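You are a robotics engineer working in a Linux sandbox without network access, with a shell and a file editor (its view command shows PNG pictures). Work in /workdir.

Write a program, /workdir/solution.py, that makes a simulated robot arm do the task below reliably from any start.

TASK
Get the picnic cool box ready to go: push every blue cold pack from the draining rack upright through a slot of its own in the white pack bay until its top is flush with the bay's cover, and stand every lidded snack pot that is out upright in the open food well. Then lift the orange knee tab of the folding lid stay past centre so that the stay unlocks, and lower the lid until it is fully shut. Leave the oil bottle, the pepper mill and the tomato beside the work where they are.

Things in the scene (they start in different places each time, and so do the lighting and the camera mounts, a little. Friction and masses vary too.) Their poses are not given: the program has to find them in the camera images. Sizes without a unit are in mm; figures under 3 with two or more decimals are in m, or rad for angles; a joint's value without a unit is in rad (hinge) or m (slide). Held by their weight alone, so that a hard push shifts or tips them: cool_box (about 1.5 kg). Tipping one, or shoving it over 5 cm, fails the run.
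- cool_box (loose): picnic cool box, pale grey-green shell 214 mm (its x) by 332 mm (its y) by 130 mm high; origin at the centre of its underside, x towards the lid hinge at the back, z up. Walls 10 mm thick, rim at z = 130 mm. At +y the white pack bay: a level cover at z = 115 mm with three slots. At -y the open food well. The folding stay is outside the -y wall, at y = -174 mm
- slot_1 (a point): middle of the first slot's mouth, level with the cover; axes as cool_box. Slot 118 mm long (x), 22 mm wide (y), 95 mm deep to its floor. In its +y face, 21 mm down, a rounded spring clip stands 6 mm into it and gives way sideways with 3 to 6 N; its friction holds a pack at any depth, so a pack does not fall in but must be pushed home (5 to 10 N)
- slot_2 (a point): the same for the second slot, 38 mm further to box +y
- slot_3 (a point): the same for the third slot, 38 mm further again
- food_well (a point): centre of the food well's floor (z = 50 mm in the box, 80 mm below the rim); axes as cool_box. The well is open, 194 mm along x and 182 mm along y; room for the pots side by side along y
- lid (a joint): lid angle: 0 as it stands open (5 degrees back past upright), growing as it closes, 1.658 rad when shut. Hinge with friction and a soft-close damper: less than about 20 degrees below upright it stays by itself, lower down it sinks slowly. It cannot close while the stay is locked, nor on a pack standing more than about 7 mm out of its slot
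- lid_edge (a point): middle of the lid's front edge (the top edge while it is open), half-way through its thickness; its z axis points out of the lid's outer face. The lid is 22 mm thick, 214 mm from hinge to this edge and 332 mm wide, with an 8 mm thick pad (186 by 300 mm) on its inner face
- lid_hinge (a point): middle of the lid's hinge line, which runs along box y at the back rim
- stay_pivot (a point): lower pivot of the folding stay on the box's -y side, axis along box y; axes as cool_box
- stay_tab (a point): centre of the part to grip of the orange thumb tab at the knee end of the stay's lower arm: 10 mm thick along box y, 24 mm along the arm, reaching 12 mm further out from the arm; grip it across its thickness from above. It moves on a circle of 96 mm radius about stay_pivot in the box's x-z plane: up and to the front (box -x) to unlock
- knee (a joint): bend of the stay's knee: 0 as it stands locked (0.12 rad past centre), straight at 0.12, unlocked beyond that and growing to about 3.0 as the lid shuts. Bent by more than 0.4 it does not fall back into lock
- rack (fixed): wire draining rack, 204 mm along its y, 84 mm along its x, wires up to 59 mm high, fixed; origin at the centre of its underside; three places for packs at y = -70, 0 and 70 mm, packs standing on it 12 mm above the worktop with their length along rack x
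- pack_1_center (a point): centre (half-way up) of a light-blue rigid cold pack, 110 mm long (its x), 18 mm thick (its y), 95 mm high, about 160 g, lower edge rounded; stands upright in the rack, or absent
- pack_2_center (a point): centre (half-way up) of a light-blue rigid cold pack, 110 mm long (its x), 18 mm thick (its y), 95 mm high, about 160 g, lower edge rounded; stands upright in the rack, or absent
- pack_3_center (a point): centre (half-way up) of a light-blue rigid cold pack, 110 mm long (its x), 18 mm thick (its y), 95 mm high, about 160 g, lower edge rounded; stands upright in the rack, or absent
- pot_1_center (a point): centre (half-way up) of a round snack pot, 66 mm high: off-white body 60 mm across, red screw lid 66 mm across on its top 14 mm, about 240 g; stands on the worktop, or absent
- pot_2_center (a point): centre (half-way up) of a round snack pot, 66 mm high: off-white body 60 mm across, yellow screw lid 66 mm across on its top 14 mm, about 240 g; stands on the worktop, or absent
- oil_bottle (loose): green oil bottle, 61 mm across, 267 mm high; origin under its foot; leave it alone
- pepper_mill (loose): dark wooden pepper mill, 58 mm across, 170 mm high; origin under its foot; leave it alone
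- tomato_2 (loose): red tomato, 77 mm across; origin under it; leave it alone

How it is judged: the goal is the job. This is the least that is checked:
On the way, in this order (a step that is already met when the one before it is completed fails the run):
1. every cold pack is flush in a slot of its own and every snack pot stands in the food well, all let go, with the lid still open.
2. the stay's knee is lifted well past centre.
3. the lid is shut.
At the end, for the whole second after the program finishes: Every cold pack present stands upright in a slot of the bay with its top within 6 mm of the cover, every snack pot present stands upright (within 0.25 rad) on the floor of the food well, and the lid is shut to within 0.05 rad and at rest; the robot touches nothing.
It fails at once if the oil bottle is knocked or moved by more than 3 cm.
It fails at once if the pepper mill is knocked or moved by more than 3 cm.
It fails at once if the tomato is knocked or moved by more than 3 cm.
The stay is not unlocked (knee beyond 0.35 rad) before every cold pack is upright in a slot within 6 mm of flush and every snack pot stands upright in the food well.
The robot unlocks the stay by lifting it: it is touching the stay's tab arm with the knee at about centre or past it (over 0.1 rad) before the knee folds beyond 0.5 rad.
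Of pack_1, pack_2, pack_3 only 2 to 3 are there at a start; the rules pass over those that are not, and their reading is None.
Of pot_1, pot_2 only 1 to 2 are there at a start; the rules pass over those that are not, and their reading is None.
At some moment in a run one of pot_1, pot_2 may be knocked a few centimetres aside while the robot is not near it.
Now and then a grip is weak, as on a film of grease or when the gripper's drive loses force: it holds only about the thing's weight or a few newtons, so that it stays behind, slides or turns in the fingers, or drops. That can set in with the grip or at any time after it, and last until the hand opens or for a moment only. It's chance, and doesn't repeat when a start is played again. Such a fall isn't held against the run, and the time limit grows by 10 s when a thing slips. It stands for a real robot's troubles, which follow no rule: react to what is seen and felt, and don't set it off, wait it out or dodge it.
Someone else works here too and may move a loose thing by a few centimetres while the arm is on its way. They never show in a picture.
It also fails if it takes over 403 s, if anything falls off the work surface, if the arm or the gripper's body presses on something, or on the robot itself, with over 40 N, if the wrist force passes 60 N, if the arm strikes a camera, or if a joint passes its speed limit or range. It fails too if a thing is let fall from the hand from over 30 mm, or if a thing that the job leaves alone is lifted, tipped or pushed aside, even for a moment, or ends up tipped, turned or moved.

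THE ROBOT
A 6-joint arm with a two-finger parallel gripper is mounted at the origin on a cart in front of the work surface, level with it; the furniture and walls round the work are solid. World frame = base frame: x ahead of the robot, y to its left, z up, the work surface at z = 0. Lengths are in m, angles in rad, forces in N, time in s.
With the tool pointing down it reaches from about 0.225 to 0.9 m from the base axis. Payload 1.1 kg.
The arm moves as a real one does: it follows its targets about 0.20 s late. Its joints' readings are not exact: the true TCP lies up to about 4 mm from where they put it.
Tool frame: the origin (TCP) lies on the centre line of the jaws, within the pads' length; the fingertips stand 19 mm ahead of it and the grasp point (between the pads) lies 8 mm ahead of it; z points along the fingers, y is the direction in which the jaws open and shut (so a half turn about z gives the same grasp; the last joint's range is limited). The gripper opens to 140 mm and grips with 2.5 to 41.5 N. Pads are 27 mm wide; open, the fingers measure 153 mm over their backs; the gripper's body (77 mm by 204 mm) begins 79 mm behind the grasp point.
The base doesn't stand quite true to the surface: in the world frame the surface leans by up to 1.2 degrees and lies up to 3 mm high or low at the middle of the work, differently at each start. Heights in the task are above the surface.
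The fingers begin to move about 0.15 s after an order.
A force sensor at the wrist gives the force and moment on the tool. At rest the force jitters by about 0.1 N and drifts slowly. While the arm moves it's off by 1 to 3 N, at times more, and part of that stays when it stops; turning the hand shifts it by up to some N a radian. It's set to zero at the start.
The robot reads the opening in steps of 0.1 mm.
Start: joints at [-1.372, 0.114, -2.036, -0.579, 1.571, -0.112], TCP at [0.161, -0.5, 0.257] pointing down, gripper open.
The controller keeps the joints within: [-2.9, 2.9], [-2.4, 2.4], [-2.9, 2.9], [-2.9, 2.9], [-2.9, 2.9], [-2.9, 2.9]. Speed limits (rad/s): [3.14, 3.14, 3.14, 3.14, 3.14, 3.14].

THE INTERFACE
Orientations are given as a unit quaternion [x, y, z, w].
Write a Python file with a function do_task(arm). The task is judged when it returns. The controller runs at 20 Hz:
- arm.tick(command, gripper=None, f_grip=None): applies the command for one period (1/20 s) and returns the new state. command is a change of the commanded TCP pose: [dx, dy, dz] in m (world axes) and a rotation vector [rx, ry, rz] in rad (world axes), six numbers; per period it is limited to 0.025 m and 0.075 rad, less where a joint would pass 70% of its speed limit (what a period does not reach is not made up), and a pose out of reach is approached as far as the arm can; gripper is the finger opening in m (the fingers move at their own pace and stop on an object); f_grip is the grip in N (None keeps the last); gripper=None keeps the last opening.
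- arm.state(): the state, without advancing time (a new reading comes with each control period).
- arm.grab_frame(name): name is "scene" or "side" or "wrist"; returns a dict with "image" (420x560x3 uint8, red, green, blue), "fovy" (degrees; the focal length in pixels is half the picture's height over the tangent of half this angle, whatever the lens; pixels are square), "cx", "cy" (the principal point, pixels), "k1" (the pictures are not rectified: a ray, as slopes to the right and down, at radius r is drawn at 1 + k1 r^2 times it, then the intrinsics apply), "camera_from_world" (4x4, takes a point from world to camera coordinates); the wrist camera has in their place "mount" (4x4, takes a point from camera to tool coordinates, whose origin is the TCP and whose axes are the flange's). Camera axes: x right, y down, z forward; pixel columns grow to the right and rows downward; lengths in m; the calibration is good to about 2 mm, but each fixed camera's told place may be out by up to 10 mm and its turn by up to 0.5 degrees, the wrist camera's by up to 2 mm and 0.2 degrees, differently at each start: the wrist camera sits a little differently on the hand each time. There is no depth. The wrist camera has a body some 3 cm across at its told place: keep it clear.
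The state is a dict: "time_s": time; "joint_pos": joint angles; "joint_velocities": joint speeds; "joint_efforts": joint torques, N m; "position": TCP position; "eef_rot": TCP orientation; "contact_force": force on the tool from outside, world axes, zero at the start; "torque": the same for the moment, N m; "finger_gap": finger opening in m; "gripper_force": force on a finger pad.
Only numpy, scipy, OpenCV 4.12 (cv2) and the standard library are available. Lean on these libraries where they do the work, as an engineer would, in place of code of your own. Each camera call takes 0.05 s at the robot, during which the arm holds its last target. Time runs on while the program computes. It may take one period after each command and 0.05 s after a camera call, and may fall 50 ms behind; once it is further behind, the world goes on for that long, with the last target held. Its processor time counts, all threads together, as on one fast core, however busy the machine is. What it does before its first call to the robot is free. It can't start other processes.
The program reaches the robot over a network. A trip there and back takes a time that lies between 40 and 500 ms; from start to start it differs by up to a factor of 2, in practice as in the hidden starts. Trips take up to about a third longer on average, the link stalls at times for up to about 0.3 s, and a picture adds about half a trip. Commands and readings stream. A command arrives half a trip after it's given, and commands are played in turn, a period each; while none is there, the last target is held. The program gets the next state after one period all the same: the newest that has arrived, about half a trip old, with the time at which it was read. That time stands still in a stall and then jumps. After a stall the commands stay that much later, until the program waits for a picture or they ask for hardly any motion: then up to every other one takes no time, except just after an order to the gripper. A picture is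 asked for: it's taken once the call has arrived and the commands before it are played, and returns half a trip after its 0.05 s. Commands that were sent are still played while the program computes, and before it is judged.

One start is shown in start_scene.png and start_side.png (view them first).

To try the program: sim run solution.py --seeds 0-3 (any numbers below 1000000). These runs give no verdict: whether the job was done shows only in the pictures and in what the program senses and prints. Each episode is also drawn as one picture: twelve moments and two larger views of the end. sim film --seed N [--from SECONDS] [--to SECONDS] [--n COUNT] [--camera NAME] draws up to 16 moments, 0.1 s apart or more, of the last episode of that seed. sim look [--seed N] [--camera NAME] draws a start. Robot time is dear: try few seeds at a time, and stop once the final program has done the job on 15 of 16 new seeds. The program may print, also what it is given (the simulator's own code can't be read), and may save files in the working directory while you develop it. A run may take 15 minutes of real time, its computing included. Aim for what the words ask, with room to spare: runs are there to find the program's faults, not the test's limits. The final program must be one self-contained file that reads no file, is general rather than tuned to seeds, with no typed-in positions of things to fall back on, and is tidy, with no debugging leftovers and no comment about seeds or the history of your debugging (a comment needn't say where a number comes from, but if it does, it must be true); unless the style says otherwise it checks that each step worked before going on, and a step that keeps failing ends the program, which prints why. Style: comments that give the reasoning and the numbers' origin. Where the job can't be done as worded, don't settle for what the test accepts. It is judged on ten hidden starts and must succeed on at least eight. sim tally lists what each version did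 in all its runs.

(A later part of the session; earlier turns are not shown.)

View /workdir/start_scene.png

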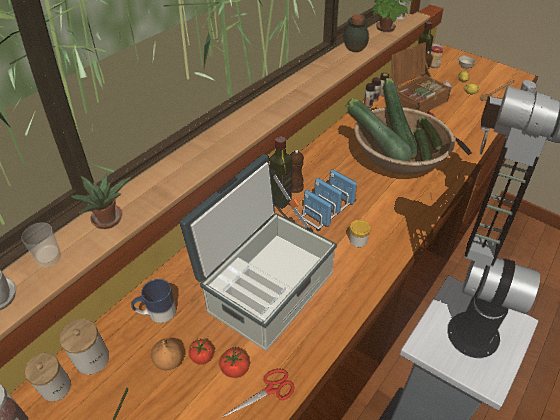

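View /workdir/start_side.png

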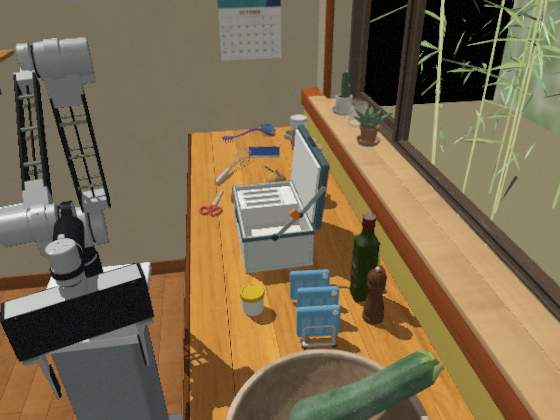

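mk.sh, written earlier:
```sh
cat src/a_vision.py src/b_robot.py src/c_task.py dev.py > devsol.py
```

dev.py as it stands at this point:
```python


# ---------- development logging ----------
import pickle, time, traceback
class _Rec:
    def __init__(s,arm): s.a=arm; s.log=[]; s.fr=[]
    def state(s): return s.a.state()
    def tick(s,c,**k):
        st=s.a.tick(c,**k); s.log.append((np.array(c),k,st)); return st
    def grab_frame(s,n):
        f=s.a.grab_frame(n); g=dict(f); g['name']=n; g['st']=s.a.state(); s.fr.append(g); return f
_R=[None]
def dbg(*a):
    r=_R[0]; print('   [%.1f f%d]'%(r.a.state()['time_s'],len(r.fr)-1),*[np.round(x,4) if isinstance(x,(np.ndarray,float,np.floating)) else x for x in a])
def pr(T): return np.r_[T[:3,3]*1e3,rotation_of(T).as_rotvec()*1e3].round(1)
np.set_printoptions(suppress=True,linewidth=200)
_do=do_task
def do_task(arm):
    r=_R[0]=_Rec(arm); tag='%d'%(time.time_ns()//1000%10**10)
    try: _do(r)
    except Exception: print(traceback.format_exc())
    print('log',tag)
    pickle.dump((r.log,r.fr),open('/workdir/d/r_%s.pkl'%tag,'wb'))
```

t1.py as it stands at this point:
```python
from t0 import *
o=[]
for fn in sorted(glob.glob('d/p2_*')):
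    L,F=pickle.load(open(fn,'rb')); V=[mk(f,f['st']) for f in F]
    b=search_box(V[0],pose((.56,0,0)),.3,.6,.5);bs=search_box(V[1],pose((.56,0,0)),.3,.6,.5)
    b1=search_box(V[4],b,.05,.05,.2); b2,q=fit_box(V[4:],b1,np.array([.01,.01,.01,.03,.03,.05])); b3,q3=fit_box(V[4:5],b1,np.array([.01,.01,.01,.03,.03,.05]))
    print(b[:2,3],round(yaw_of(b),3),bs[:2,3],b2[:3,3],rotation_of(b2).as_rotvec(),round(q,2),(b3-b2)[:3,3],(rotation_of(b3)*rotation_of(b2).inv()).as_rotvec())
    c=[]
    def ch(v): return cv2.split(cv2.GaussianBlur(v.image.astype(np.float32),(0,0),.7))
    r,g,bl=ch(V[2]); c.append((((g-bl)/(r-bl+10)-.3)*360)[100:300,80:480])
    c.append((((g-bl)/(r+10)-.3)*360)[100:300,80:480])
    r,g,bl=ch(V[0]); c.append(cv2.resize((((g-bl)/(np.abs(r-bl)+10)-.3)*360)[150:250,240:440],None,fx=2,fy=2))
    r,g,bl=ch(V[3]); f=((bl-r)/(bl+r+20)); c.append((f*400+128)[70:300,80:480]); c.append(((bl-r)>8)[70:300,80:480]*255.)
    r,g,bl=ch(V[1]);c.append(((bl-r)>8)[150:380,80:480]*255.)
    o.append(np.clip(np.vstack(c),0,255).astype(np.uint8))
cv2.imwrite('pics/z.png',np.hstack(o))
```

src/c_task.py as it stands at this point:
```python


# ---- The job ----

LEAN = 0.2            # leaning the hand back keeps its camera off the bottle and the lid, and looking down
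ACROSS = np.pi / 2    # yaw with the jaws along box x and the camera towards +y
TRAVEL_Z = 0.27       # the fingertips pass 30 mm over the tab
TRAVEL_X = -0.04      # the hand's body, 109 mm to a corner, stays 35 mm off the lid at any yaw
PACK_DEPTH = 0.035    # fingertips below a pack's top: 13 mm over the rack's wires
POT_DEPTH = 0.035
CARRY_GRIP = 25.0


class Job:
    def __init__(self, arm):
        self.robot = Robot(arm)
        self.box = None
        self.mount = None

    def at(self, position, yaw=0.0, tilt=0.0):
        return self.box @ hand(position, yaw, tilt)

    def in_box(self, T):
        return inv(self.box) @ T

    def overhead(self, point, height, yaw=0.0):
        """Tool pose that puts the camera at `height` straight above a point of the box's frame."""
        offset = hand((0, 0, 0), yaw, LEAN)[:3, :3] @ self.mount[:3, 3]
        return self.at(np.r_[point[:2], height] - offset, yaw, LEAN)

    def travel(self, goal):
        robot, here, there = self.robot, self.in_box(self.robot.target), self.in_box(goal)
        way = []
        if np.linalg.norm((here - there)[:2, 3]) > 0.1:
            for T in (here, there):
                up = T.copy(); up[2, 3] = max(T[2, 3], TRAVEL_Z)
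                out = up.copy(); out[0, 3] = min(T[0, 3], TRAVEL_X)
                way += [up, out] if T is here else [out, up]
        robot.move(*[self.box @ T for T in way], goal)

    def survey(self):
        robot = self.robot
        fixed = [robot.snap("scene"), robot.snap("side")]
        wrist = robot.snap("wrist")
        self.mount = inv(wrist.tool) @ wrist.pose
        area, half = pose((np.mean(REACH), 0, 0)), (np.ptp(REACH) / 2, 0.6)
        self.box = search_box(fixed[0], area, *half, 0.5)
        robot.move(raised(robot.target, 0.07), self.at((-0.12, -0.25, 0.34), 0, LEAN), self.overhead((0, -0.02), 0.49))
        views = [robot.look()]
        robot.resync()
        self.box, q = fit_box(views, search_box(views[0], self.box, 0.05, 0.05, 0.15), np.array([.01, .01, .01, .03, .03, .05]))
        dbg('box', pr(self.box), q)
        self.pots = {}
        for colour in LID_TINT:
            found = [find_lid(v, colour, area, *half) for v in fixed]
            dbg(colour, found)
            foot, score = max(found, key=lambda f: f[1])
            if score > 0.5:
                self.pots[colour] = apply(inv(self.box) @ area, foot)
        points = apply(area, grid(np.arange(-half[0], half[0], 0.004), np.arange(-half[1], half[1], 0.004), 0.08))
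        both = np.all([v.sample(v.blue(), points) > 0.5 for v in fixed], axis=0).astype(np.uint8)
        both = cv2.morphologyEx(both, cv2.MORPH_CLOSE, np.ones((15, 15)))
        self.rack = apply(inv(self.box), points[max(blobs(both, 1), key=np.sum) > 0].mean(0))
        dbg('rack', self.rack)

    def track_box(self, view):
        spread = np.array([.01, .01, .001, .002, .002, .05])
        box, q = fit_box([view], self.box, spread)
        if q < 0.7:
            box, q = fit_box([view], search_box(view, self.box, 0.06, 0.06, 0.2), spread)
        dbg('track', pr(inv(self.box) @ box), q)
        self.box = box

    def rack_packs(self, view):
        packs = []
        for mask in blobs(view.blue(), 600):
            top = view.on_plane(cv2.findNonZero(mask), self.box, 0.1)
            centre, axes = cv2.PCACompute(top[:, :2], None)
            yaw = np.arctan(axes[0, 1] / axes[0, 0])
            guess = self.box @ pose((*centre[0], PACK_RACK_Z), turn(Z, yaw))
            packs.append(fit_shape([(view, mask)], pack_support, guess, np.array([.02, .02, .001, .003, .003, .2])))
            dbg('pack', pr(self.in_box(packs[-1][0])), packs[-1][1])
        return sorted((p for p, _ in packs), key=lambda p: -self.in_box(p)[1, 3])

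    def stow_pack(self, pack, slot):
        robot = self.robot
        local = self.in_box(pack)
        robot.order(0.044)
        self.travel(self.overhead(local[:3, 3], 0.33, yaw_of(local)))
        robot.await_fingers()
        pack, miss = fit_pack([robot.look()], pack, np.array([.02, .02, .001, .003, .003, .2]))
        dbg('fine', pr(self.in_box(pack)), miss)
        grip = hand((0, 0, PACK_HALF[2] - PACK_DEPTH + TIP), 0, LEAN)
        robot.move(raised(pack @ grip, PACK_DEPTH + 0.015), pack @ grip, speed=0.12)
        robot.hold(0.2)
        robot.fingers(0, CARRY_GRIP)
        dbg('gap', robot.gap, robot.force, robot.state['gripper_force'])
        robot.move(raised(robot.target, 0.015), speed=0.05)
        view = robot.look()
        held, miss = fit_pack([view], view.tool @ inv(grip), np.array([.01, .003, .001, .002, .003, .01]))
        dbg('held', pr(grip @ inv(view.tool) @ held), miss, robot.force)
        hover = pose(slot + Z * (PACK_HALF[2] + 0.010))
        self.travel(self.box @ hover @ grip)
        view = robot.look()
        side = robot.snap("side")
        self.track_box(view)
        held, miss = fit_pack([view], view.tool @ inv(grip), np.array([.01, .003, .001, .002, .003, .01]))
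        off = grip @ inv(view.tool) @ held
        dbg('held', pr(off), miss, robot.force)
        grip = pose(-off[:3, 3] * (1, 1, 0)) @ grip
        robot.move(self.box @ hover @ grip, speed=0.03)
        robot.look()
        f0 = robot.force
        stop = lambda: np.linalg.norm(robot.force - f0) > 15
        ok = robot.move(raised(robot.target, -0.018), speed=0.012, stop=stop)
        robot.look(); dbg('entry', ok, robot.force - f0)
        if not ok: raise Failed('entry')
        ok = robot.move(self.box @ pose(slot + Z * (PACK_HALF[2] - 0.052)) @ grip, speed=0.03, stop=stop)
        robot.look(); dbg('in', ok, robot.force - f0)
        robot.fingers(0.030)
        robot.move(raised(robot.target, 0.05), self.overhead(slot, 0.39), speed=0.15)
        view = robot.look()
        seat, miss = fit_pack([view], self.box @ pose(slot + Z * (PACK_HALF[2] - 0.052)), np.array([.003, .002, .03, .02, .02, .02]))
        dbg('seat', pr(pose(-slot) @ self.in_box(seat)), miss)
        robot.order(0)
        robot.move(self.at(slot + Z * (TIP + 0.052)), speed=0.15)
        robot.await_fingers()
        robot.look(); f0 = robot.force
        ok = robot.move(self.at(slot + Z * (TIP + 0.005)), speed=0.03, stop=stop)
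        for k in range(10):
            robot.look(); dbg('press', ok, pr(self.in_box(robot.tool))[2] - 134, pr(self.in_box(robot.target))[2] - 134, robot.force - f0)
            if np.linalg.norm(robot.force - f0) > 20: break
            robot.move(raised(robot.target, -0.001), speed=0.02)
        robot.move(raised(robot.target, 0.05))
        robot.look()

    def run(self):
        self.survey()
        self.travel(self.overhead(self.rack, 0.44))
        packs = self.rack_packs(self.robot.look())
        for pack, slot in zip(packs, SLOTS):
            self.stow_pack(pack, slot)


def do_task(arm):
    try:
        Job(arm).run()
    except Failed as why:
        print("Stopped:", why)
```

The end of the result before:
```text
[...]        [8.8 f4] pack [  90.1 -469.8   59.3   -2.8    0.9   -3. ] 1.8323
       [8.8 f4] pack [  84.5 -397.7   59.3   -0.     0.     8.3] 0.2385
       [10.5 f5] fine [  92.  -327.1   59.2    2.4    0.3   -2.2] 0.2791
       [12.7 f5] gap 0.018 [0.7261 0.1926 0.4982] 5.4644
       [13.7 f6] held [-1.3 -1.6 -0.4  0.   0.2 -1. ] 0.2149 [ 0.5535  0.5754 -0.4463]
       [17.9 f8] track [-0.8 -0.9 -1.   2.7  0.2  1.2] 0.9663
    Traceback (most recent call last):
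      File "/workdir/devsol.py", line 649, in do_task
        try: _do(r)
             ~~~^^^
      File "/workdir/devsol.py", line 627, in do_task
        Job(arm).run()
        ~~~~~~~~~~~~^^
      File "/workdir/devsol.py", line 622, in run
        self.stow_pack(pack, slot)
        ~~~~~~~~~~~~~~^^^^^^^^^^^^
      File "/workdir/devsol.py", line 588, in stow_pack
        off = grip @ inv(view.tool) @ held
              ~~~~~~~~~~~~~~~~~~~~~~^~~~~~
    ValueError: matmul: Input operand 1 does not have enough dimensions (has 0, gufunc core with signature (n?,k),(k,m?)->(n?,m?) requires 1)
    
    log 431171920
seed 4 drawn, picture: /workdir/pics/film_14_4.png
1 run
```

```bash
cd /workdir; cat > show.py <<'E'
import sys,pickle,cv2,numpy as np
L,F=pickle.load(open('d/r_%s.pkl'%sys.argv[1],'rb'))
idx=[int(a) for a in sys.argv[2:]] or range(len(F))
W=[cv2.putText(np.ascontiguousarray(F[i]['image'][:,:,::-1]),'%d t%.1f'%(i,F[i]['st']['time_s']),(5,20),0,.7,(255,0,255),2) for i in idx]
n=3 if len(W)<=9 else 4 if len(W)<=16 else 6
if n==6: W=[cv2.resize(w,None,fx=.6,fy=.6,interpolation=cv2.INTER_AREA) for w in W]
W+=[W[0]*0]*(-len(W)%n)
cv2.imwrite('pics/z.png',np.vstack([np.hstack(W[i:i+n]) for i in range(0,len(W),n)]))
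E
cat > tl.py <<'E'
import sys,pickle,numpy as np
np.set_printoptions(suppress=True,linewidth=200,precision=2)
L,F=pickle.load(open('d/r_%s.pkl'%sys.argv[1],'rb'))
a,b=float(sys.argv[2]),float(sys.argv[3]);st=int(sys.argv[4]) if len(sys.argv)>4 else 2
for c,k,s in L[::st]:
    if a<=s['time_s']<=b: print('%.2f'%s['time_s'],(s['position']*1e3).round(1),'gap %.1f gf %.1f'%(s['finger_gap']*1e3,s['gripper_force']),s['contact_force'].round(1),s['torque'],k or '')
E
python3 show.py 431171920 3 4 5 6 7 8; python3 tl.py 431171920 11.8 18
```

View /workdir/pics/z.png

```text
11.89 [ 638.3 -144.    93.3] gap 43.9 gf 0.0 [-0.2 -0.3  0.6] [0.03 0.1  0.  ] 
11.98 [ 638.2 -144.    90. ] gap 43.9 gf 0.0 [0.8 0.1 0.1] [0.04 0.11 0.  ] 
12.10 [ 638.3 -144.    88.6] gap 43.9 gf 0.0 [ 0.7 -0.1 -0. ] [0.03 0.1  0.01] 
12.20 [ 638.4 -144.    88.3] gap 43.9 gf 0.0 [0.9 0.3 0. ] [ 0.03  0.08 -0.02] 
12.30 [ 638.4 -144.    88.1] gap 42.4 gf 0.0 [ 0.7  0.  -0. ] [ 0.02  0.08 -0.  ] 
12.40 [ 638.3 -144.    87.9] gap 25.5 gf 0.0 [0.9 0.1 0.3] [0.04 0.09 0.01] 
12.50 [ 638.3 -143.9   87.8] gap 17.8 gf 25.0 [0.7 0.5 0.7] [0.09 0.1  0.01] 
12.58 [ 638.3 -143.9   87.8] gap 17.8 gf 25.0 [0.9 0.4 0.7] [ 0.11  0.11 -0.  ] 
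12.71 [ 638.3 -144.    87.7] gap 18.0 gf 5.5 [0.7 0.2 0.5] [-0.02  0.08 -0.  ] 
12.80 [ 638.3 -144.    87.6] gap 18.0 gf 5.0 [ 0.9 -0.1  0.5] [-0.01  0.07 -0.01] 
12.90 [ 638.3 -144.    87.6] gap 18.0 gf 5.0 [0.8 0.1 0.7] [0.   0.07 0.  ] 
12.97 [ 638.3 -144.    87.5] gap 18.0 gf 5.0 [ 0.9 -0.1  0.6] [-0.01  0.08 -0.01] 
13.09 [ 638.1 -143.9   87.7] gap 18.0 gf 5.0 [ 1.  -0.  -0.5] [-0.01  0.08  0.01] 
13.20 [ 637.5 -143.8   90.4] gap 18.0 gf 5.0 [ 1.1  0.4 -0.4] [-0.03  0.11 -0.01] 
13.26 [ 637.4 -143.8   93.1] gap 18.0 gf 5.0 [ 0.8  0.5 -0.5] [-0.01  0.11 -0.02] 
13.76 [ 637.9 -143.9  102. ] gap 18.0 gf 5.0 [ 0.5  0.2 -0.6] [0.09 0.13 0.01] 
13.88 [ 638.  -143.9  102.2] gap 18.0 gf 5.0 [ 0.6  0.3 -0.7] [0.09 0.13 0.01] 
13.97 [ 638.  -144.   102.3] gap 18.0 gf 5.0 [ 0.8  0.5 -0.5] [0.11 0.13 0.01] 
14.09 [ 638.  -144.   102.5] gap 18.0 gf 5.0 [ 1.2  0.4 -0.7] [ 0.07  0.1  -0.  ] 
14.19 [ 637.8 -143.9  104.6] gap 18.0 gf 5.0 [ 0.9  0.3 -0.9] [0.05 0.12 0.01] 
14.28 [ 637.7 -143.9  111.2] gap 18.0 gf 5.0 [ 0.1 -0.6 -2. ] [0.03 0.13 0.01] 
14.38 [ 638.1 -144.   126.9] gap 17.2 gf 4.4 [ 0.1 -0.2 -0.7] [0.04 0.14 0.  ] 
14.47 [ 639.1 -144.4  148.2] gap 2.5 gf 0.0 [ 0.4 -1.7  1.9] [ 0.05  0.11 -0.  ] 
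14.60 [ 640.3 -144.8  183.2] gap 0.5 gf 0.0 [-0.  -1.   0.2] [ 0.02  0.08 -0.02] 
14.68 [ 640.3 -144.8  207.2] gap 0.5 gf 0.0 [ 0.5  0.5 -0.7] [0.01 0.08 0.01] 
14.78 [ 637.3 -143.8  232.9] gap 0.5 gf 0.0 [ 0.8 -1.1  0.2] [ 0.01  0.09 -0.  ] 
14.89 [ 628.8 -142.2  252.4] gap 0.5 gf 0.0 [ 2.1 -0.2 -1.3] [0.01 0.02 0.01] 
14.98 [ 613.7 -140.5  262.4] gap 0.5 gf 0.0 [0.7 0.8 0.8] [0.03 0.07 0.  ] 
15.09 [ 587.6 -137.6  268. ] gap 0.5 gf 0.0 [-0.1 -0.9 -1.2] [-0.01  0.09  0.01] 
15.17 [ 567.9 -134.5  269.8] gap 0.5 gf 0.0 [ 0.5 -0.8 -0.8] [ 0.01  0.12 -0.01] 
15.29 [ 539.8 -124.4  271.4] gap 0.5 gf 0.0 [-0.3 -0.6  1.2] [-0.02  0.16 -0.01] 
15.35 [ 530.8 -116.2  271.7] gap 0.5 gf 0.0 [ 0.3 -2.3 -0.4] [-0.02  0.18 -0.01] 
15.49 [521.  -86.1 271.7] gap 0.5 gf 0.0 [0.  0.4 0.2] [-0.03  0.14 -0.01] 
15.57 [520.6 -63.9 271.3] gap 0.5 gf 0.0 [-0.  -0.3  0.1] [0.03 0.11 0.01] 
15.68 [522.4 -32.9 270.9] gap 0.5 gf 0.0 [ 0.2 -0.7  0.8] [ 0.01  0.11 -0.  ] 
15.79 [524.5  -0.9 270.2] gap 0.5 gf 0.0 [-0.2 -0.2 -0.1] [0.04 0.11 0.  ] 
15.88 [526.9  23.8 270. ] gap 0.5 gf 0.0 [ 1.8 -0.9  0.8] [ 0.01  0.09 -0.  ] 
15.95 [529.4  46.  270.1] gap 0.5 gf 0.0 [ 0.8 -0.8 -1.5] [0.03 0.1  0.01] 
16.09 [533.7  88.2 269.7] gap 0.5 gf 0.0 [ 0.1 -0.9 -1.3] [0.02 0.1  0.01] 
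16.19 [536.8 118.  269.4] gap 0.5 gf 0.0 [-0.9  0.6 -0.3] [0.08 0.1  0.  ] 
16.28 [538.9 140.8 269.1] gap 0.5 gf 0.0 [-0.1  0.2 -0.2] [0.03 0.11 0.01] 
16.39 [541.5 166.7 268.9] gap 0.5 gf 0.0 [0.4 0.1 0.1] [0.01 0.11 0.  ] 
16.49 [545.5 192.4 268.8] gap 0.5 gf 0.0 [-0.6 -1.   0.6] [0.05 0.13 0.  ] 
16.59 [552.2 215.2 267.3] gap 0.5 gf 0.0 [ 1.  -2.4 -0.2] [0.05 0.11 0.01] 
16.68 [559.8 229.7 261.6] gap 0.5 gf 0.0 [ 1.4 -0.4  0.9] [0.08 0.11 0.01] 
16.79 [568.4 238.5 247.5] gap 0.5 gf 0.0 [0.5 0.3 1.2] [0.05 0.08 0.01] 
16.87 [572.4 241.  234.7] gap 0.5 gf 0.0 [0.7 1.2 0.2] [0.04 0.1  0.01] 
17.00 [575.  242.3 214.4] gap 0.5 gf 0.0 [ 0.6  0.  -0.2] [ 0.02  0.11 -0.01] 
17.06 [575.2 242.4 208.8] gap 0.5 gf 0.0 [ 0.8  0.4 -0.4] [ 0.03  0.11 -0.01]
```

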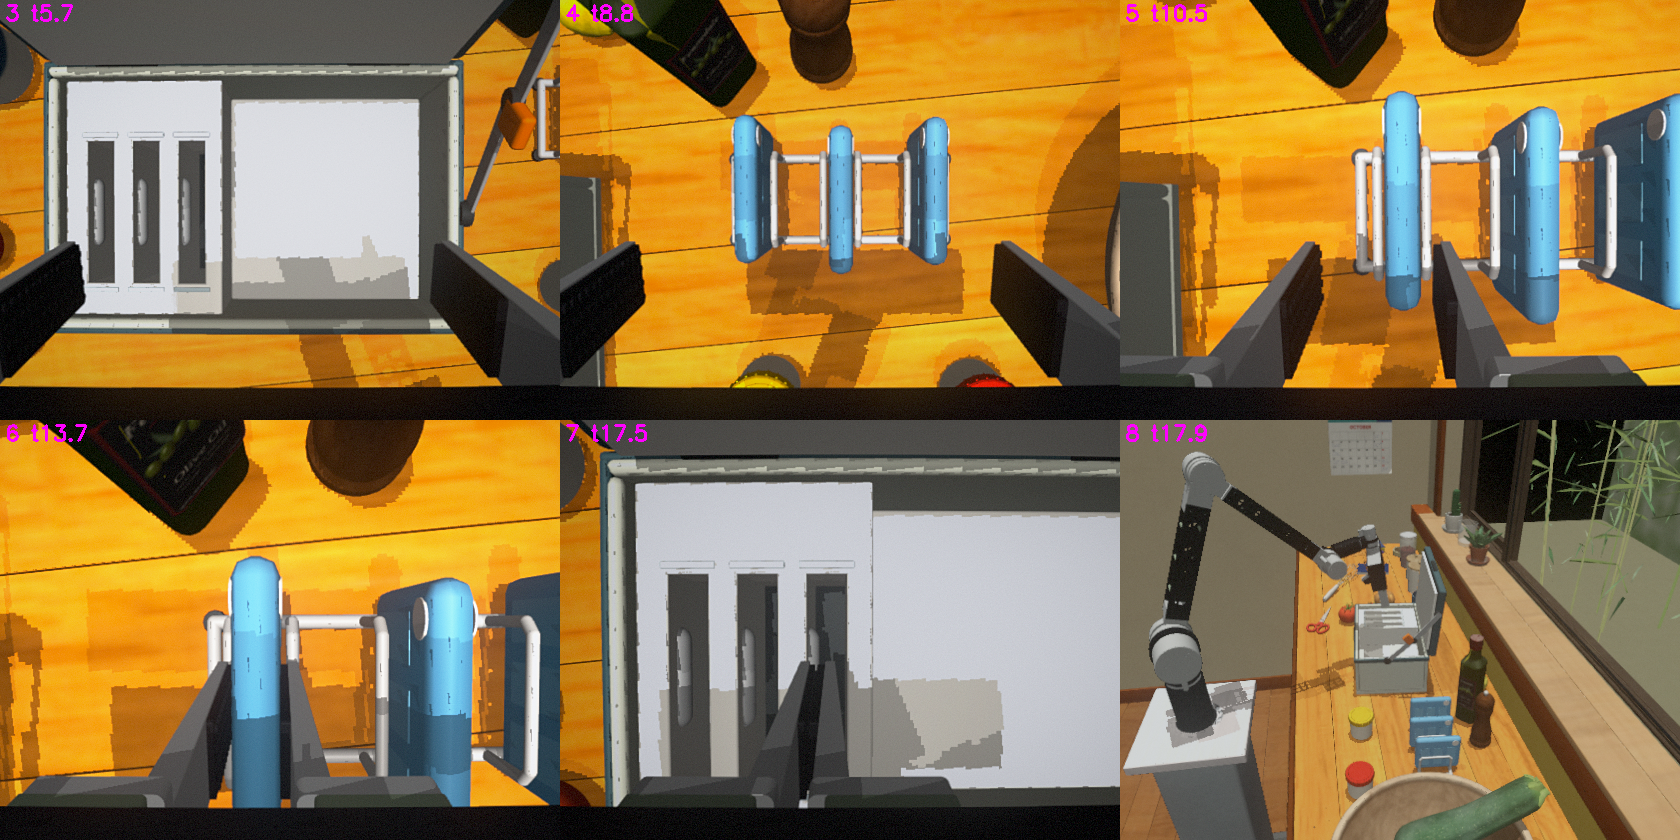

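```bash
cd /workdir; python3 - <<'E'
s=open('src/c_task.py').read()
s=s.replace("""        held, miss = fit_pack([view], view.tool @ inv(grip), np.array([.01, .003, .001, .002, .003, .01]))
        dbg('held', pr(grip @ inv(view.tool) @ held), miss, robot.force)
""","""        held, miss = fit_pack([view], view.tool @ inv(grip), np.array([.0005, .003, .01, .002, .003, .01]))
        dbg('held', pr(grip @ inv(view.tool) @ held), miss, robot.force)
        if robot.state['gripper_force'] < 15:
            robot.move(raised(robot.target, -0.015), speed=0.05); robot.hold(.3)
            robot.fingers(0.044); robot.move(raised(robot.target, 0.06))
            return self.stow_pack(pack, slot)
""").replace("np.array([.01, .003, .001, .002, .003, .01])","np.array([.0005, .003, .01, .002, .003, .01])")
open('src/c_task.py','w').write(s)
E
sh mk.sh; sim run devsol.py --seeds 4
```

```text
seed 4: ran (99.8 s, 1.67 s of it while the program computed)
  peaks (forces smoothed over 0.04 s; joint_speed as a share of its limit): {'wrist_N': 24.16, 'joint_speed': 0.25}
  printed:
       [6.3 f3] box [ 577.4  188.9   -4.   -10.    18.2 -100.2] 0.9818
       [6.5 f3] red [(array([-0.12888585, -0.32888112,  0.        ]), 0.817852795124054), (array([-0.13602002, -0.31879692,  0.        ]), 0.8529389500617981)]
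       [6.5 f3] yellow [(array([-0.10666415, -0.13555235,  0.        ]), 0.783413290977478), (array([-0.11264158, -0.12326814,  0.        ]), 0.7277677059173584)]
       [6.5 f3] rack [ 0.0848 -0.3979  0.0812]
       [9.3 f4] pack [  92.5 -326.8   59.6    2.4    0.2   -7.1] 0.4067
       [9.3 f4] pack [  91.  -468.4   59.3   -0.6    0.1   -6.6] 2.4641
       [9.3 f4] pack [  84.7 -397.7   59.3   -0.     0.     8.9] 0.2473
       [11.0 f5] fine [  92.  -327.1   59.     2.4    0.3   -1.9] 0.3189
       [13.2 f5] gap 0.0178 [0.3747 0.5035 1.4342] 24.9949
       [14.3 f6] held [-0.5 -1.   1.4  0.  -0.7 -0.8] 0.2656 [ 0.5401  0.2629 -1.2106]
       [18.4 f8] track [-1.  -1.1 -0.7  2.3  0.5  0.5] 0.9203
       [18.4 f8] held [-0.2 -0.9  1.3  0.  -0.3 -0.4] 0.0721 [ 0.5852 -0.2327 -1.0579]
       [21.4 f10] entry True [-0.5964 -0.2607  0.4248]
       [23.7 f11] in True [-1.0079 -3.0391  1.4866]
       [26.1 f12] seat [ 0.6  0.8 -3.9 -3.1 -1.6 -5.4] 0.1799
       [30.0 f14] press True 5.3 5.0 [-3.4157 -1.3151  5.2302]
       [30.9 f15] press True 5.2 4.0 [-3.952  -1.5097  7.876 ]
       [31.7 f16] press True 5.2 3.0 [-4.7075 -2.2878 10.5615]
       [32.6 f17] press True 5.2 2.0 [-4.562  -2.7959 12.9255]
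       [33.4 f18] press True 5.1 1.0 [-5.352  -3.0301 15.8119]
       [34.4 f19] press True 5.1 0.0 [-5.7439 -2.7086 18.802 ]
       [35.3 f20] press True 5.1 -1.0 [-6.0527 -2.9386 21.593 ]
       [40.6 f23] fine [  84.9 -396.2   60.3   -2.3   -0.4    4.6] 0.1067
       [42.9 f23] gap 0.0178 [ 0.4226 -0.2428  1.4671] 24.9601
       [44.0 f24] held [-0.4 -1.  -0.3  0.  -0.6  3.1] 0.0962 [ 0.7687 -0.2099 -2.2223]
       [48.5 f26] track [ 1.3  3.6 -0.4  1.   0.2 -2.8] 0.95
       [48.5 f26] held [-0.3 -1.   1.2  0.  -0.5 -0.5] 0.3524 [ 0.8956  0.1533 -1.4029]
       [51.7 f28] entry True [-0.0086  0.4845 -0.0062]
       [53.9 f29] in True [-1.745   0.461   4.0387]
       [56.3 f30] seat [ 0.5  1.  -4.3 -3.9  1.4  6.7] 0.1391
       [60.2 f32] press True 5.6 5.0 [-3.454  -1.9879  5.3071]
       [61.0 f33] press True 5.6 4.0 [-4.326  -2.1292  8.4142]
       [61.9 f34] press True 5.5 3.0 [-4.6581 -3.2825 10.8024]
       [62.7 f35] press True 5.5 2.0 [-5.4058 -3.1172 13.8615]
       [63.6 f36] press True 5.5 1.0 [-5.2945 -3.5535 16.5673]
       [64.5 f37] press True 5.5 0.0 [-6.0785 -3.687  18.5858]
       [65.3 f38] press True 5.5 -1.0 [-6.2469 -4.0563 21.4923]
       [70.8 f40] fine [  91.2 -469.4   61.1   -3.8   -0.6   13.3] 0.4363
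       [73.2 f40] gap 0.0178 [ 0.1094 -0.3975  2.1121] 24.9737
       [74.2 f41] held [-0.2 -1.1 -1.7  0.  -0.2  3.7] 0.069 [ 0.1527  0.1955 -1.8008]
       [79.4 f44] track [ 1.4  4.2  1.2  0.7  0.5 -7.6] 0.933
       [79.4 f44] held [-0.3 -1.   1.1  0.  -0.5 -0.6] 0.1887 [ 0.4436 -0.2669 -1.8927]
       [82.6 f46] entry True [ 0.3762 -0.3017  0.0485]
       [84.8 f47] in True [ 0.2545 -0.2845  1.6287]
       [87.2 f48] seat [ 0.7  1.  -5.2 -4.   1.   6.7] 0.1234
       [91.2 f50] press True 4.6 5.0 [-1.6285 -1.2004  1.9607]
       [92.0 f51] press True 4.4 4.0 [-2.5098 -2.5187  6.2031]
       [92.9 f52] press True 4.4 3.0 [-3.5935 -3.0543  8.6554]
       [93.7 f53] press True 4.3 2.0 [-4.2623 -3.5296 10.9285]
       [94.5 f54] press True 4.3 1.0 [-4.6335 -3.2365 13.9977]
       [95.3 f55] press True 4.3 0.0 [-4.676  -3.9572 16.1256]
       [96.2 f56] press True 4.3 -1.0 [-5.1178 -4.0641 18.6421]
       [97.0 f57] press True 4.3 -2.0 [-5.7994 -4.3963 20.8299]
    log 622170934
seed 4 drawn, picture: /workdir/pics/film_15_4.png
1 run
```

```bash
cd /workdir; python3 show.py 622170934 7 8 11 12 20 21 25 26 30 43 44 58;  python3 tl.py 622170934 21.4 24 3; python3 tl.py 622170934 27.5 30 2
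```

View /workdir/pics/z.png

```text
21.49 [573.8 243.2 180.5] gap 17.8 gf 25.0 [-0.3  0.3 -0.8] [0.04 0.17 0.  ] 
21.62 [573.8 243.2 180.4] gap 17.8 gf 25.0 [-0.   0.3 -0.9] [0.04 0.18 0.  ] 
21.78 [573.9 243.3 180.1] gap 17.8 gf 25.0 [-0.1  0.3 -0.7] [ 0.03  0.18 -0.  ] 
21.95 [573.8 243.2 177. ] gap 17.8 gf 25.0 [-0.1  0.  -0.6] [0.03 0.16 0.01] 
22.09 [573.6 243.1 172.9] gap 17.8 gf 25.0 [ 0.1 -0.7  0.2] [-0.26  0.19 -0.06] 
22.20 [574.5 242.2 170.8] gap 17.8 gf 25.0 [ 0.2 -3.5  3. ] [-0.9   0.18 -0.14] 
22.38 [574.  242.4 164.9] gap 17.8 gf 25.0 [ 2.1 -2.   1.2] [-0.44  0.03 -0.2 ] 
22.52 [573.5 242.4 159.9] gap 17.8 gf 25.0 [ 0.7 -1.  -0. ] [-0.29  0.1  -0.24] 
22.68 [573.2 242.4 155.2] gap 17.8 gf 25.0 [ 0.8 -1.7  0.1] [-0.29  0.13 -0.23] 
22.84 [573.  242.4 150.8] gap 17.8 gf 25.0 [ 0.4 -1.9 -0. ] [-0.48  0.16 -0.23] 
22.99 [572.8 242.5 146.4] gap 17.8 gf 25.0 [ 0.2 -2.3  0.1] [-0.55  0.17 -0.23] 
23.14 [572.7 242.5 141.9] gap 17.8 gf 25.0 [-0.  -2.8 -0.2] [-0.65  0.19 -0.23] 
23.26 [572.6 242.5 138.6] gap 17.8 gf 25.0 [ 0.  -3.2  0.3] [-0.67  0.17 -0.23] 
23.85 [572.6 242.9 136.5] gap 17.8 gf 25.4 [-0.5 -3.2  0.5] [-0.62  0.37 -0.21] 
24.00 [572.6 242.9 136.5] gap 17.8 gf 25.5 [-0.8 -3.2  0.7] [-0.63  0.38 -0.23] 
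27.73 [573.1 242.4 180.6] gap 0.5 gf 0.0 [0.5 0.1 0.4] [ 0.01 -0.04  0.01] 
27.83 [573.1 242.3 180.5] gap 0.5 gf 0.0 [ 0.5 -0.2  0.6] [ 0.02 -0.04  0.01] 
27.92 [573.2 242.3 180.5] gap 0.5 gf 0.0 [0.5 0.2 0.3] [ 0.02 -0.03 -0.  ] 
28.02 [573.1 242.2 180.1] gap 0.5 gf 0.0 [0.4 0.  0. ] [ 0.01 -0.04  0.01] 
28.13 [573.7 242.4 179.1] gap 0.5 gf 0.0 [0.5 0.3 0.2] [ 0.02 -0.05 -0.  ] 
28.23 [573.7 242.4 176.7] gap 0.5 gf 0.0 [0.5 0.  0.3] [-0.   -0.05  0.01] 
28.32 [573.5 242.3 174.1] gap 0.5 gf 0.3 [ 0.8 -0.9  0.9] [ 0.02 -0.07  0.01] 
28.43 [573.4 242.3 170.7] gap 0.5 gf 0.3 [1.1 0.2 1.4] [ 0.03 -0.06  0.01] 
28.49 [573.3 242.3 168.9] gap 0.5 gf 0.3 [ 0.6 -0.1  0.5] [ 0.06 -0.08  0.01] 
28.63 [573.1 242.3 164.6] gap 0.5 gf 0.3 [0.5 0.9 1. ] [ 0.12 -0.08 -0.  ] 
28.74 [572.9 242.2 161.3] gap 0.5 gf 0.3 [ 1.  -0.1  0.9] [ 0.12 -0.08  0.  ] 
28.79 [572.9 242.2 159.8] gap 0.5 gf 0.3 [1.1 0.6 0.3] [ 0.12 -0.08  0.01] 
28.93 [572.7 242.2 155.5] gap 0.5 gf 0.4 [0.3 1.1 1.3] [ 0.15 -0.05 -0.01] 
29.02 [572.7 242.1 153. ] gap 0.5 gf 0.4 [0.9 1.3 0.9] [ 0.18 -0.06 -0.  ] 
29.13 [572.6 242.1 149.5] gap 0.5 gf 0.4 [0.6 1.2 0.6] [ 0.17 -0.06  0.  ] 
29.23 [572.5 242.1 146.8] gap 0.5 gf 0.4 [0.3 0.3 0.5] [ 0.15 -0.06  0.  ] 
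29.33 [572.5 242.1 143.7] gap 0.5 gf 0.4 [0.5 0.2 0.8] [ 0.16 -0.05  0.  ] 
29.43 [572.4 242.  140.7] gap 0.5 gf 0.4 [0.3 1.1 0.8] [ 0.16 -0.05  0.  ] 
29.52 [572.4 242.  138.2] gap 0.5 gf 0.4 [ 0.5 -0.2  0.3] [ 0.15 -0.03 -0.01] 
29.62 [572.2 241.9 135.2] gap 0.5 gf 0.3 [0.7 0.8 0.7] [ 0.12 -0.08 -0.01]
```

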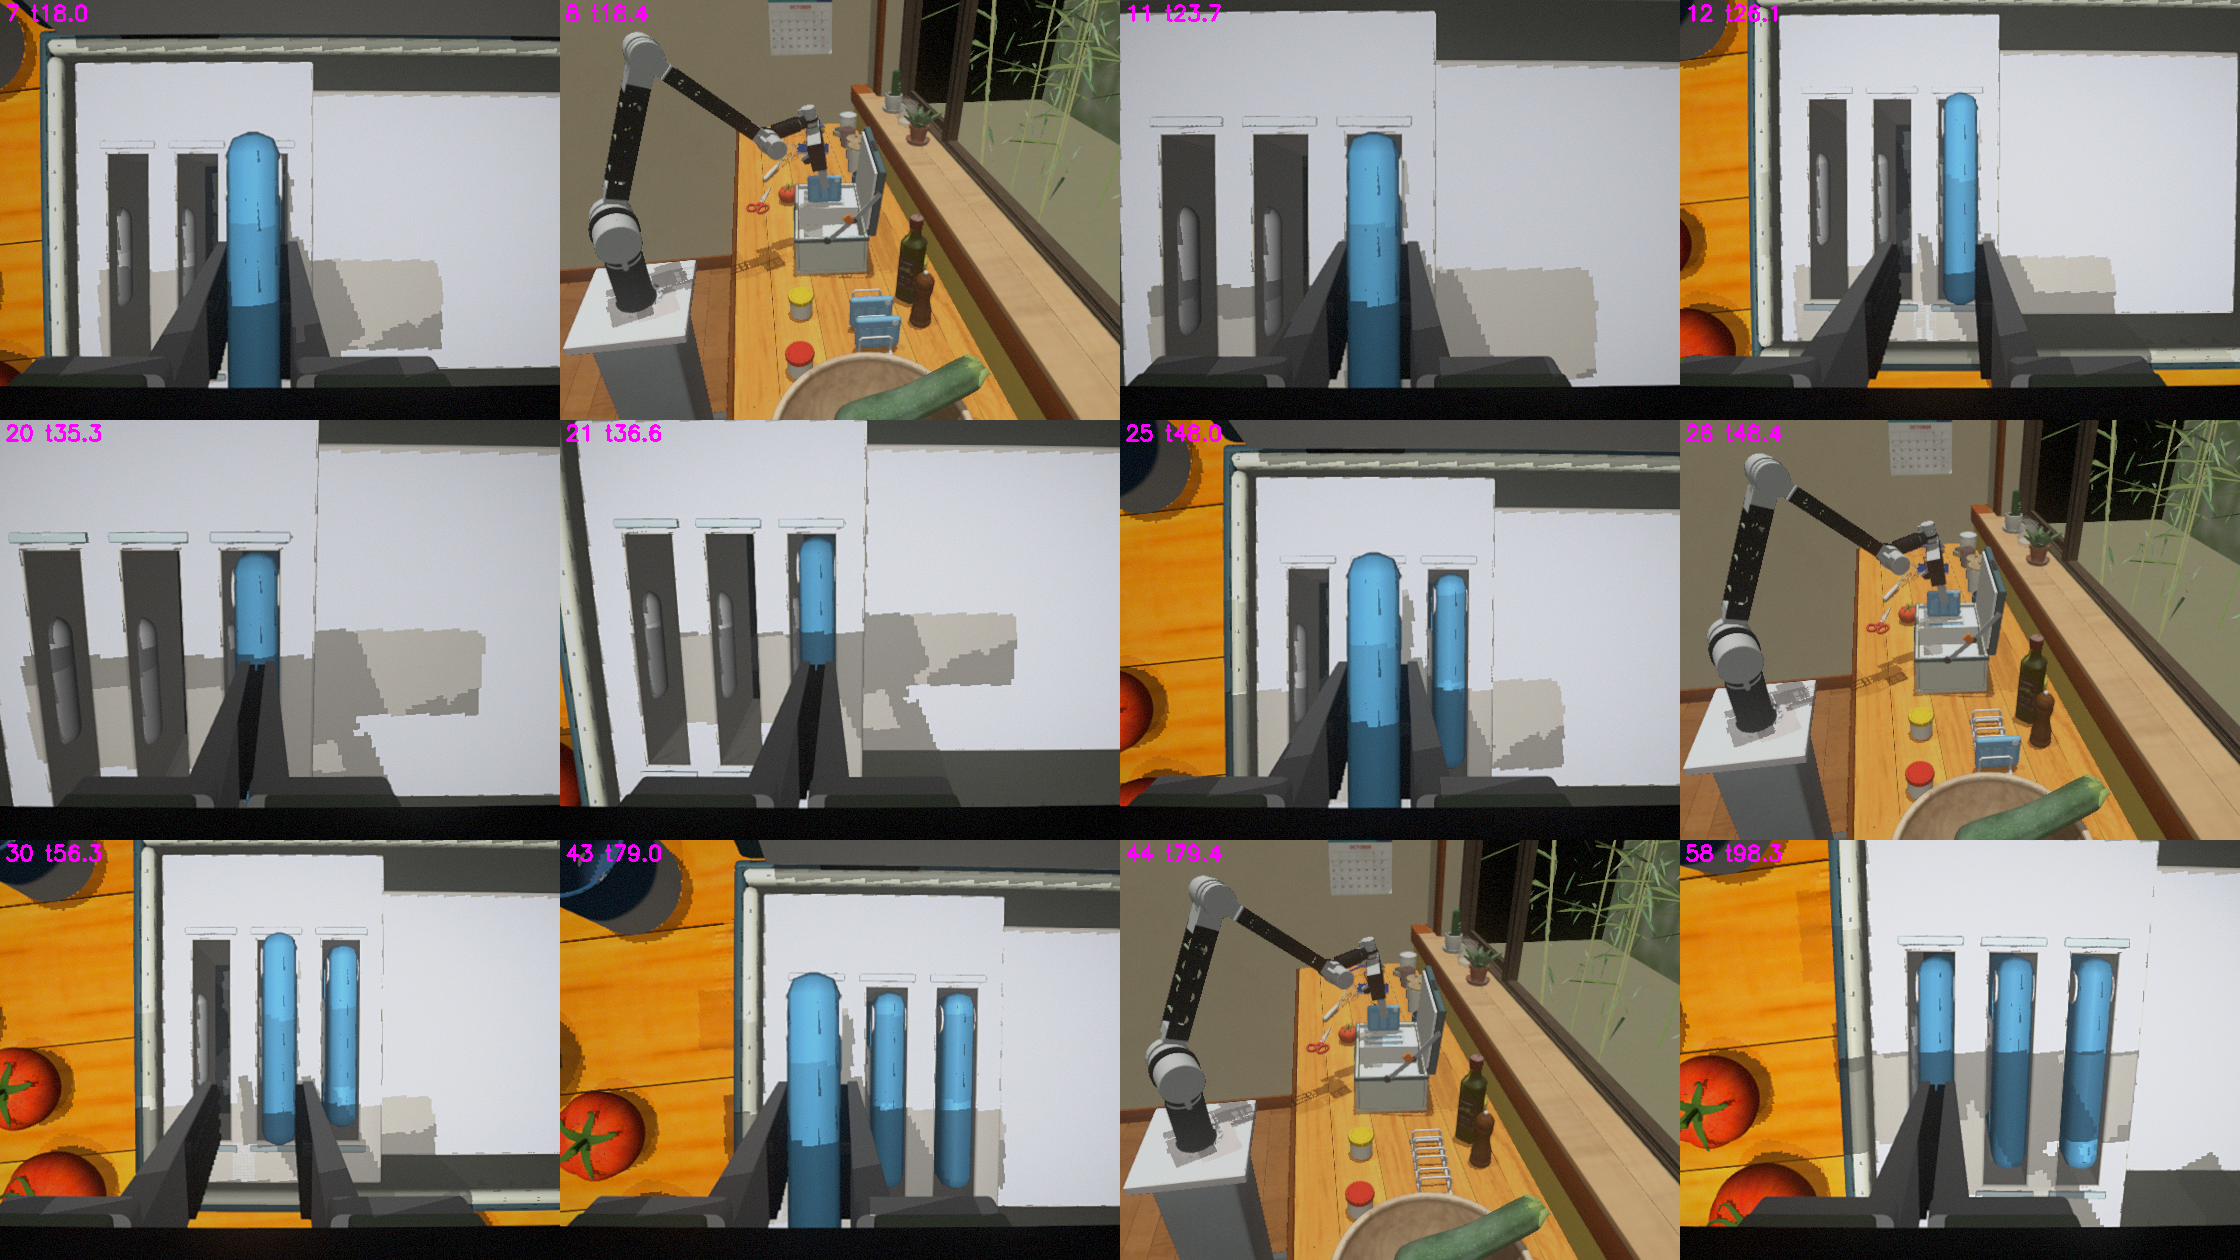

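```bash
cd /workdir; python3 - <<'E'
s=open('src/c_task.py').read()
a=s.index('    def run(self):'); b=s.index('def do_task')
s=s[:a]+'''    def stow_pot(self, colour, foot, spot):
        robot = self.robot
        robot.order(0.11)
        self.travel(self.at(foot + Z * 0.19, ACROSS))
        robot.await_fingers()
        found, score = find_lid(robot.look(), colour, self.box @ pose(foot * (1, 1, 0)), 0.08, 0.08)
        dbg('pot', found, score)
        foot = foot * (1, 1, 0) + found
        up = Z * (POT_HEIGHT - POT_DEPTH + TIP)
        robot.move(self.at(foot + up + Z * 0.055, ACROSS), self.at(foot + up, ACROSS), speed=0.12)
        robot.hold(0.2)
        robot.fingers(0, CARRY_GRIP)
        dbg('gap', robot.gap, robot.force, robot.state['gripper_force'])
        robot.move(self.at(foot * (1, 1, 0) + Z * 0.215, ACROSS), self.at((-0.045, -0.22, 0.215), ACROSS),
                   self.at((-0.045, spot[1], 0.215), ACROSS), self.at(spot + up + Z * 0.09, ACROSS))
        view = robot.look()
        self.track_box(view)
        dbg('heldpot', find_lid(view, colour, view.tool @ inv(hand(up, ACROSS)), 0.03, 0.03), robot.gap, robot.state['gripper_force'])
        robot.move(self.at(spot + up + Z * 0.03, ACROSS), speed=0.12)
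        robot.look(); f0 = robot.force
        ok = robot.move(self.at(spot + up - Z * 0.003, ACROSS), speed=0.02, stop=lambda: robot.force[2] - f0[2] > 6)
        robot.look(); dbg('down', ok, robot.force - f0, pr(self.in_box(robot.tool)))
        robot.fingers(0.085)
        robot.move(self.at(spot * (1, 1, 0) + Z * 0.25, ACROSS), speed=0.2)
        dbg('placed', find_lid(robot.look(), colour, self.box @ pose(spot), 0.08, 0.08))

    def on_tab(self, angle, back=0.0):
        tool = self.at(PIVOT + TAB_RADIUS * np.array([np.cos(angle), 0, np.sin(angle)]), 0, LEAN + angle - TAB_LOCKED)
        return tool @ pose(-Z * (GRASP + back))

    def unlock(self):
        robot = self.robot
        robot.order(WIDE)
        self.travel(self.overhead((0, -0.02), 0.49))
        self.track_box(robot.look())
        robot.snap('side')
        robot.order(0.04)
        robot.move(self.on_tab(TAB_LOCKED, 0.06))
        robot.await_fingers()
        self.track_box(robot.look())
        robot.move(self.on_tab(TAB_LOCKED), speed=0.05)
        robot.look(); f0 = robot.force
        robot.fingers(0, 20)
        robot.look(); dbg('tab', robot.gap, robot.force - f0, robot.state['joint_pos'])
        for a in (0.2, 0.4, 0.55):
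            robot.move(*[self.on_tab(TAB_LOCKED + b) for b in (a - .1, a - .05, a)], speed=0.03)
            robot.look(); robot.snap('side'); dbg('tab', a, robot.gap, robot.force - f0, robot.state['joint_pos'])
        robot.fingers(0.04)
        robot.move(self.on_tab(TAB_LOCKED + 0.55, 0.06), self.at((-0.08, -0.1, 0.38)), speed=0.15)
        robot.look('side')

    def on_lid(self, angle, off):
        """Hand upright with its leading lower edge `off` from the lid's outer face."""
        rise = LID_SHUT - angle
        along, out = np.array([-np.cos(rise), 0, np.sin(rise)]), np.array([np.sin(rise), 0, np.cos(rise)])
        return self.at(HINGE + along * (LID_LENGTH - 0.03) + out * (LID_THICK + off) + (PAD_HALF, 0, TIP))

    def shut(self):
        robot = self.robot
        robot.order(0.02)
        start = self.on_lid(0, 0.015)
        robot.move(self.at((-0.05, 0, 0.40)), raised(start, 0.075), speed=0.25)
        robot.look(); f0 = robot.force
        robot.move(start, speed=0.06)
        for a in np.arange(0.2, 1.01, 0.2):
            robot.move(self.on_lid(a - .1, 0), self.on_lid(a, 0), speed=0.04)
            robot.look('side'); dbg('lid', a, robot.force - f0)
        for k in range(6):
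            robot.hold(0.5); robot.look('side')
        robot.move(*[self.on_lid(a, 0.01) for a in np.arange(1.1, 1.66, .1)], self.on_lid(LID_SHUT, -0.002), speed=0.03, stop=lambda: np.linalg.norm(robot.force - f0) > 12)
        robot.look('side'); dbg('lid', robot.force - f0, pr(self.in_box(robot.tool)))
        robot.move(raised(robot.target, 0.1))
        robot.look('side')

    def run(self):
        self.survey()
        self.travel(self.overhead(self.rack, 0.44))
        packs = self.rack_packs(self.robot.look())
        for pack, slot in zip(packs, SLOTS):
            self.stow_pack(pack, slot)
        for (colour, foot), y in zip(self.pots.items(), (-0.105, -0.022)):
            self.stow_pot(colour, foot, np.array([-0.025, y, FLOOR_Z]))
        self.unlock()
        self.shut()


'''+s[b:]
a=s.index("        ok = robot.move(self.at(slot + Z * (TIP + 0.005))"); b=s.index("        robot.move(raised(robot.target, 0.05))\n        robot.look()")
s=s[:a]+'''        ok = robot.move(self.at(slot + Z * (TIP - 0.001)), speed=0.02, stop=stop)
        robot.look(); dbg('press', ok, pr(self.in_box(robot.tool))[2] - 134, pr(self.in_box(robot.target))[2] - 134, robot.force - f0)
'''+s[b:]
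s=s.replace("pose(slot + Z * (PACK_HALF[2] - 0.052)) @ grip","pose(slot + Z * (PACK_HALF[2] - 0.052) - Y * 0.002) @ grip")
open('src/c_task.py','w').write(s)
E
sh mk.sh; sim run devsol.py --seeds 7
```

```text
seed 7: ran (151.06 s, 1.41 s of it while the program computed)
  peaks (forces smoothed over 0.04 s; joint_speed as a share of its limit): {'wrist_N': 31.94, 'joint_speed': 0.65}; upsets: ['pot_2 knocked at 14.6 s']
  printed:
       [6.3 f3] box [564.3 207.5  -1.3  10.2   1.8 -63.9] 0.8543
       [6.4 f3] red [(array([-0.02625092,  0.50751773,  0.        ]), 0.26322364807128906), (array([-0.22906354,  0.35207914,  0.        ]), 0.17805588245391846)]
       [6.4 f3] yellow [(array([-0.15094277, -0.30188554,  0.        ]), 0.763886034488678), (array([-0.14210423, -0.3181438 ,  0.        ]), 0.7388467192649841)]
       [6.4 f3] rack [ 0.0571 -0.3801  0.0853]
       [9.2 f4] pack [  85.3 -457.5   59.3   -0.4   -0.4  164.4] 0.0915
       [9.2 f4] pack [  65.3 -389.3   59.2    1.8    0.2  155.4] 0.3287
       [9.2 f4] pack [  57.7 -319.6   59.2   -0.1   -0.1  166.9] 0.2158
       [10.9 f5] fine [  57.9 -319.5   58.4   -0.1    0.1  160.7] 0.3488
       [13.3 f5] gap 0.0178 [-0.8431  0.2416  2.5914] 24.9813
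       [14.4 f6] held [-0.5 -0.4  0.8  0.  -0.4  1.3] 0.1071 [-0.6667 -0.2323 -1.7872]
       [18.6 f8] track [-0.1 -0.1 -0.8  1.1 -0.5  0.6] 0.8421
       [18.6 f8] held [-0.4 -0.6  1.6  0.  -0.6  3.4] 0.0919 [-0.4851  0.298  -1.3922]
       [21.8 f10] entry True [0.1211 0.2111 0.4306]
       [24.1 f11] in True [ 0.064  -0.5623  1.8269]
       [26.5 f12] seat [ 0.4 -0.8 -4.   2.9  0.1 -5.2] 0.0724
       [31.7 f14] press True 3.3 -1.0 [-7.1028 -4.3893 16.9757]
       [36.8 f16] fine [  64.8 -388.9   59.5    0.8    0.7  149.4] 0.4068
       [39.1 f16] gap 0.0178 [-0.7608  0.3742  1.9099] 24.9353
       [40.2 f17] held [-0.4 -0.6  2.9 -1.3 -0.4 -0.5] 0.2672 [-0.3831  0.5787 -1.8939]
       [44.7 f19] track [ 0.6  1.3 -0.7  1.1 -0.6 -1.1] 0.7876
       [44.7 f19] held [-0.6 -1.   5.8  0.  -0.9 -0.9] 0.3345 [-0.2591 -0.0187 -1.9499]
       [47.9 f21] entry True [-0.0759 -0.058  -0.2043]
       [50.3 f22] in True [-0.4032  1.2749  2.7026]
       [52.8 f23] seat [ 0.9 -0.5 -4.5  2.1  0.6  0. ] 0.0966
       [57.9 f25] press True 4.1 -1.0 [-6.1655 -4.209  18.6894]
       [63.5 f27] fine [  84.3 -457.8   60.6   -2.6    1.1  158.9] 0.4189
       [65.7 f27] gap 0.0178 [-0.8407 -0.1131  1.3395] 24.9802
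       [66.8 f28] held [-0.2 -0.5  1.   0.   0.2  0.1] 0.182 [-0.4834  0.2766 -1.9319]
       [71.8 f30] track [0.1 1.2 0.9 0.9 0.  3.6] 0.7729
       [71.8 f30] held [-0.4 -0.6  2.8  0.  -0.   3.7] 0.1877 [-0.2498  0.11   -1.7165]
       [75.0 f32] entry True [0.196  0.1653 0.3244]
       [77.3 f33] in True [-0.0667 -1.0523  2.1635]
       [79.7 f34] seat [ 0.8 -0.8 -4.2  3.   0.4 -5.4] 0.0711
       [84.9 f36] press True 3.2 -1.0 [-5.6577 -4.0888 15.1125]
       [90.4 f38] pot [-0.041 -0.006  0.   ] 0.7672
       [93.3 f38] gap 0.0646 [-1.0009  0.4617  3.1121] 25.0026
       [96.8 f39] track [ 3.4  2.7 -2.9  0.2  0.3 -1.3] 0.7143
       [96.8 f39] heldpot (array([0.   , 0.001, 0.   ]), 0.7942618131637573) 0.0646 25.0787
       [101.0 f41] down True [-7.3227 -0.7301 32.7708] [ -18.6 -103.3  104.6 2211.1 2213.4   28.3]
       [103.7 f42] placed (array([0.007, 0.001, 0.   ]), 0.8751727342605591)
       [106.5 f43] track [-3.7 -1.9  3.7 -2.8 -1.9 -2.7] 0.8307
       [108.9 f45] track [-0.9 -1.3 -0.   0.  -0.1  0.7] 1.0
       [112.6 f47] tab 0.0099 [0.1341 1.1498 0.447 ] [-0.0485  0.3057 -2.0693 -1.0047  1.5798  0.0169]
       [114.6 f49] tab 0.2 0.0099 [ 1.5625  4.1107 -2.1309] [-0.0465  0.2887 -2.2324 -1.3492  1.5744  0.0198]
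       [117.0 f52] tab 0.4 0.0099 [-0.1018  0.3421 -9.6995] [-0.044   0.3354 -2.3745 -1.7387  1.5673  0.0222]
       [118.9 f54] tab 0.55 0.0099 [  0.4864   0.4367 -10.2725] [-0.0408  0.4246 -2.4569 -2.0613  1.5635  0.0234]
       [128.1 f57] lid 0.2 [ 0.9435 -0.134  -0.604 ]
       [129.9 f58] lid 0.4 [ 0.0509 -0.3635  0.1098]
       [131.7 f59] lid 0.6 [ 0.2275 -0.0047 -0.2314]
       [133.4 f60] lid 0.8 [ 0.2679 -0.3088 -0.4942]
       [135.1 f61] lid 1.0 [0.7635 0.1393 0.3218]
       [148.0 f68] lid [-8.8596 -3.2785 21.3059] [  -59.7     1.2   173.1 -3137.2    -1.    -30.9]
    log 990219709
seed 7 drawn, picture: /workdir/pics/film_16_7.png
1 run
```

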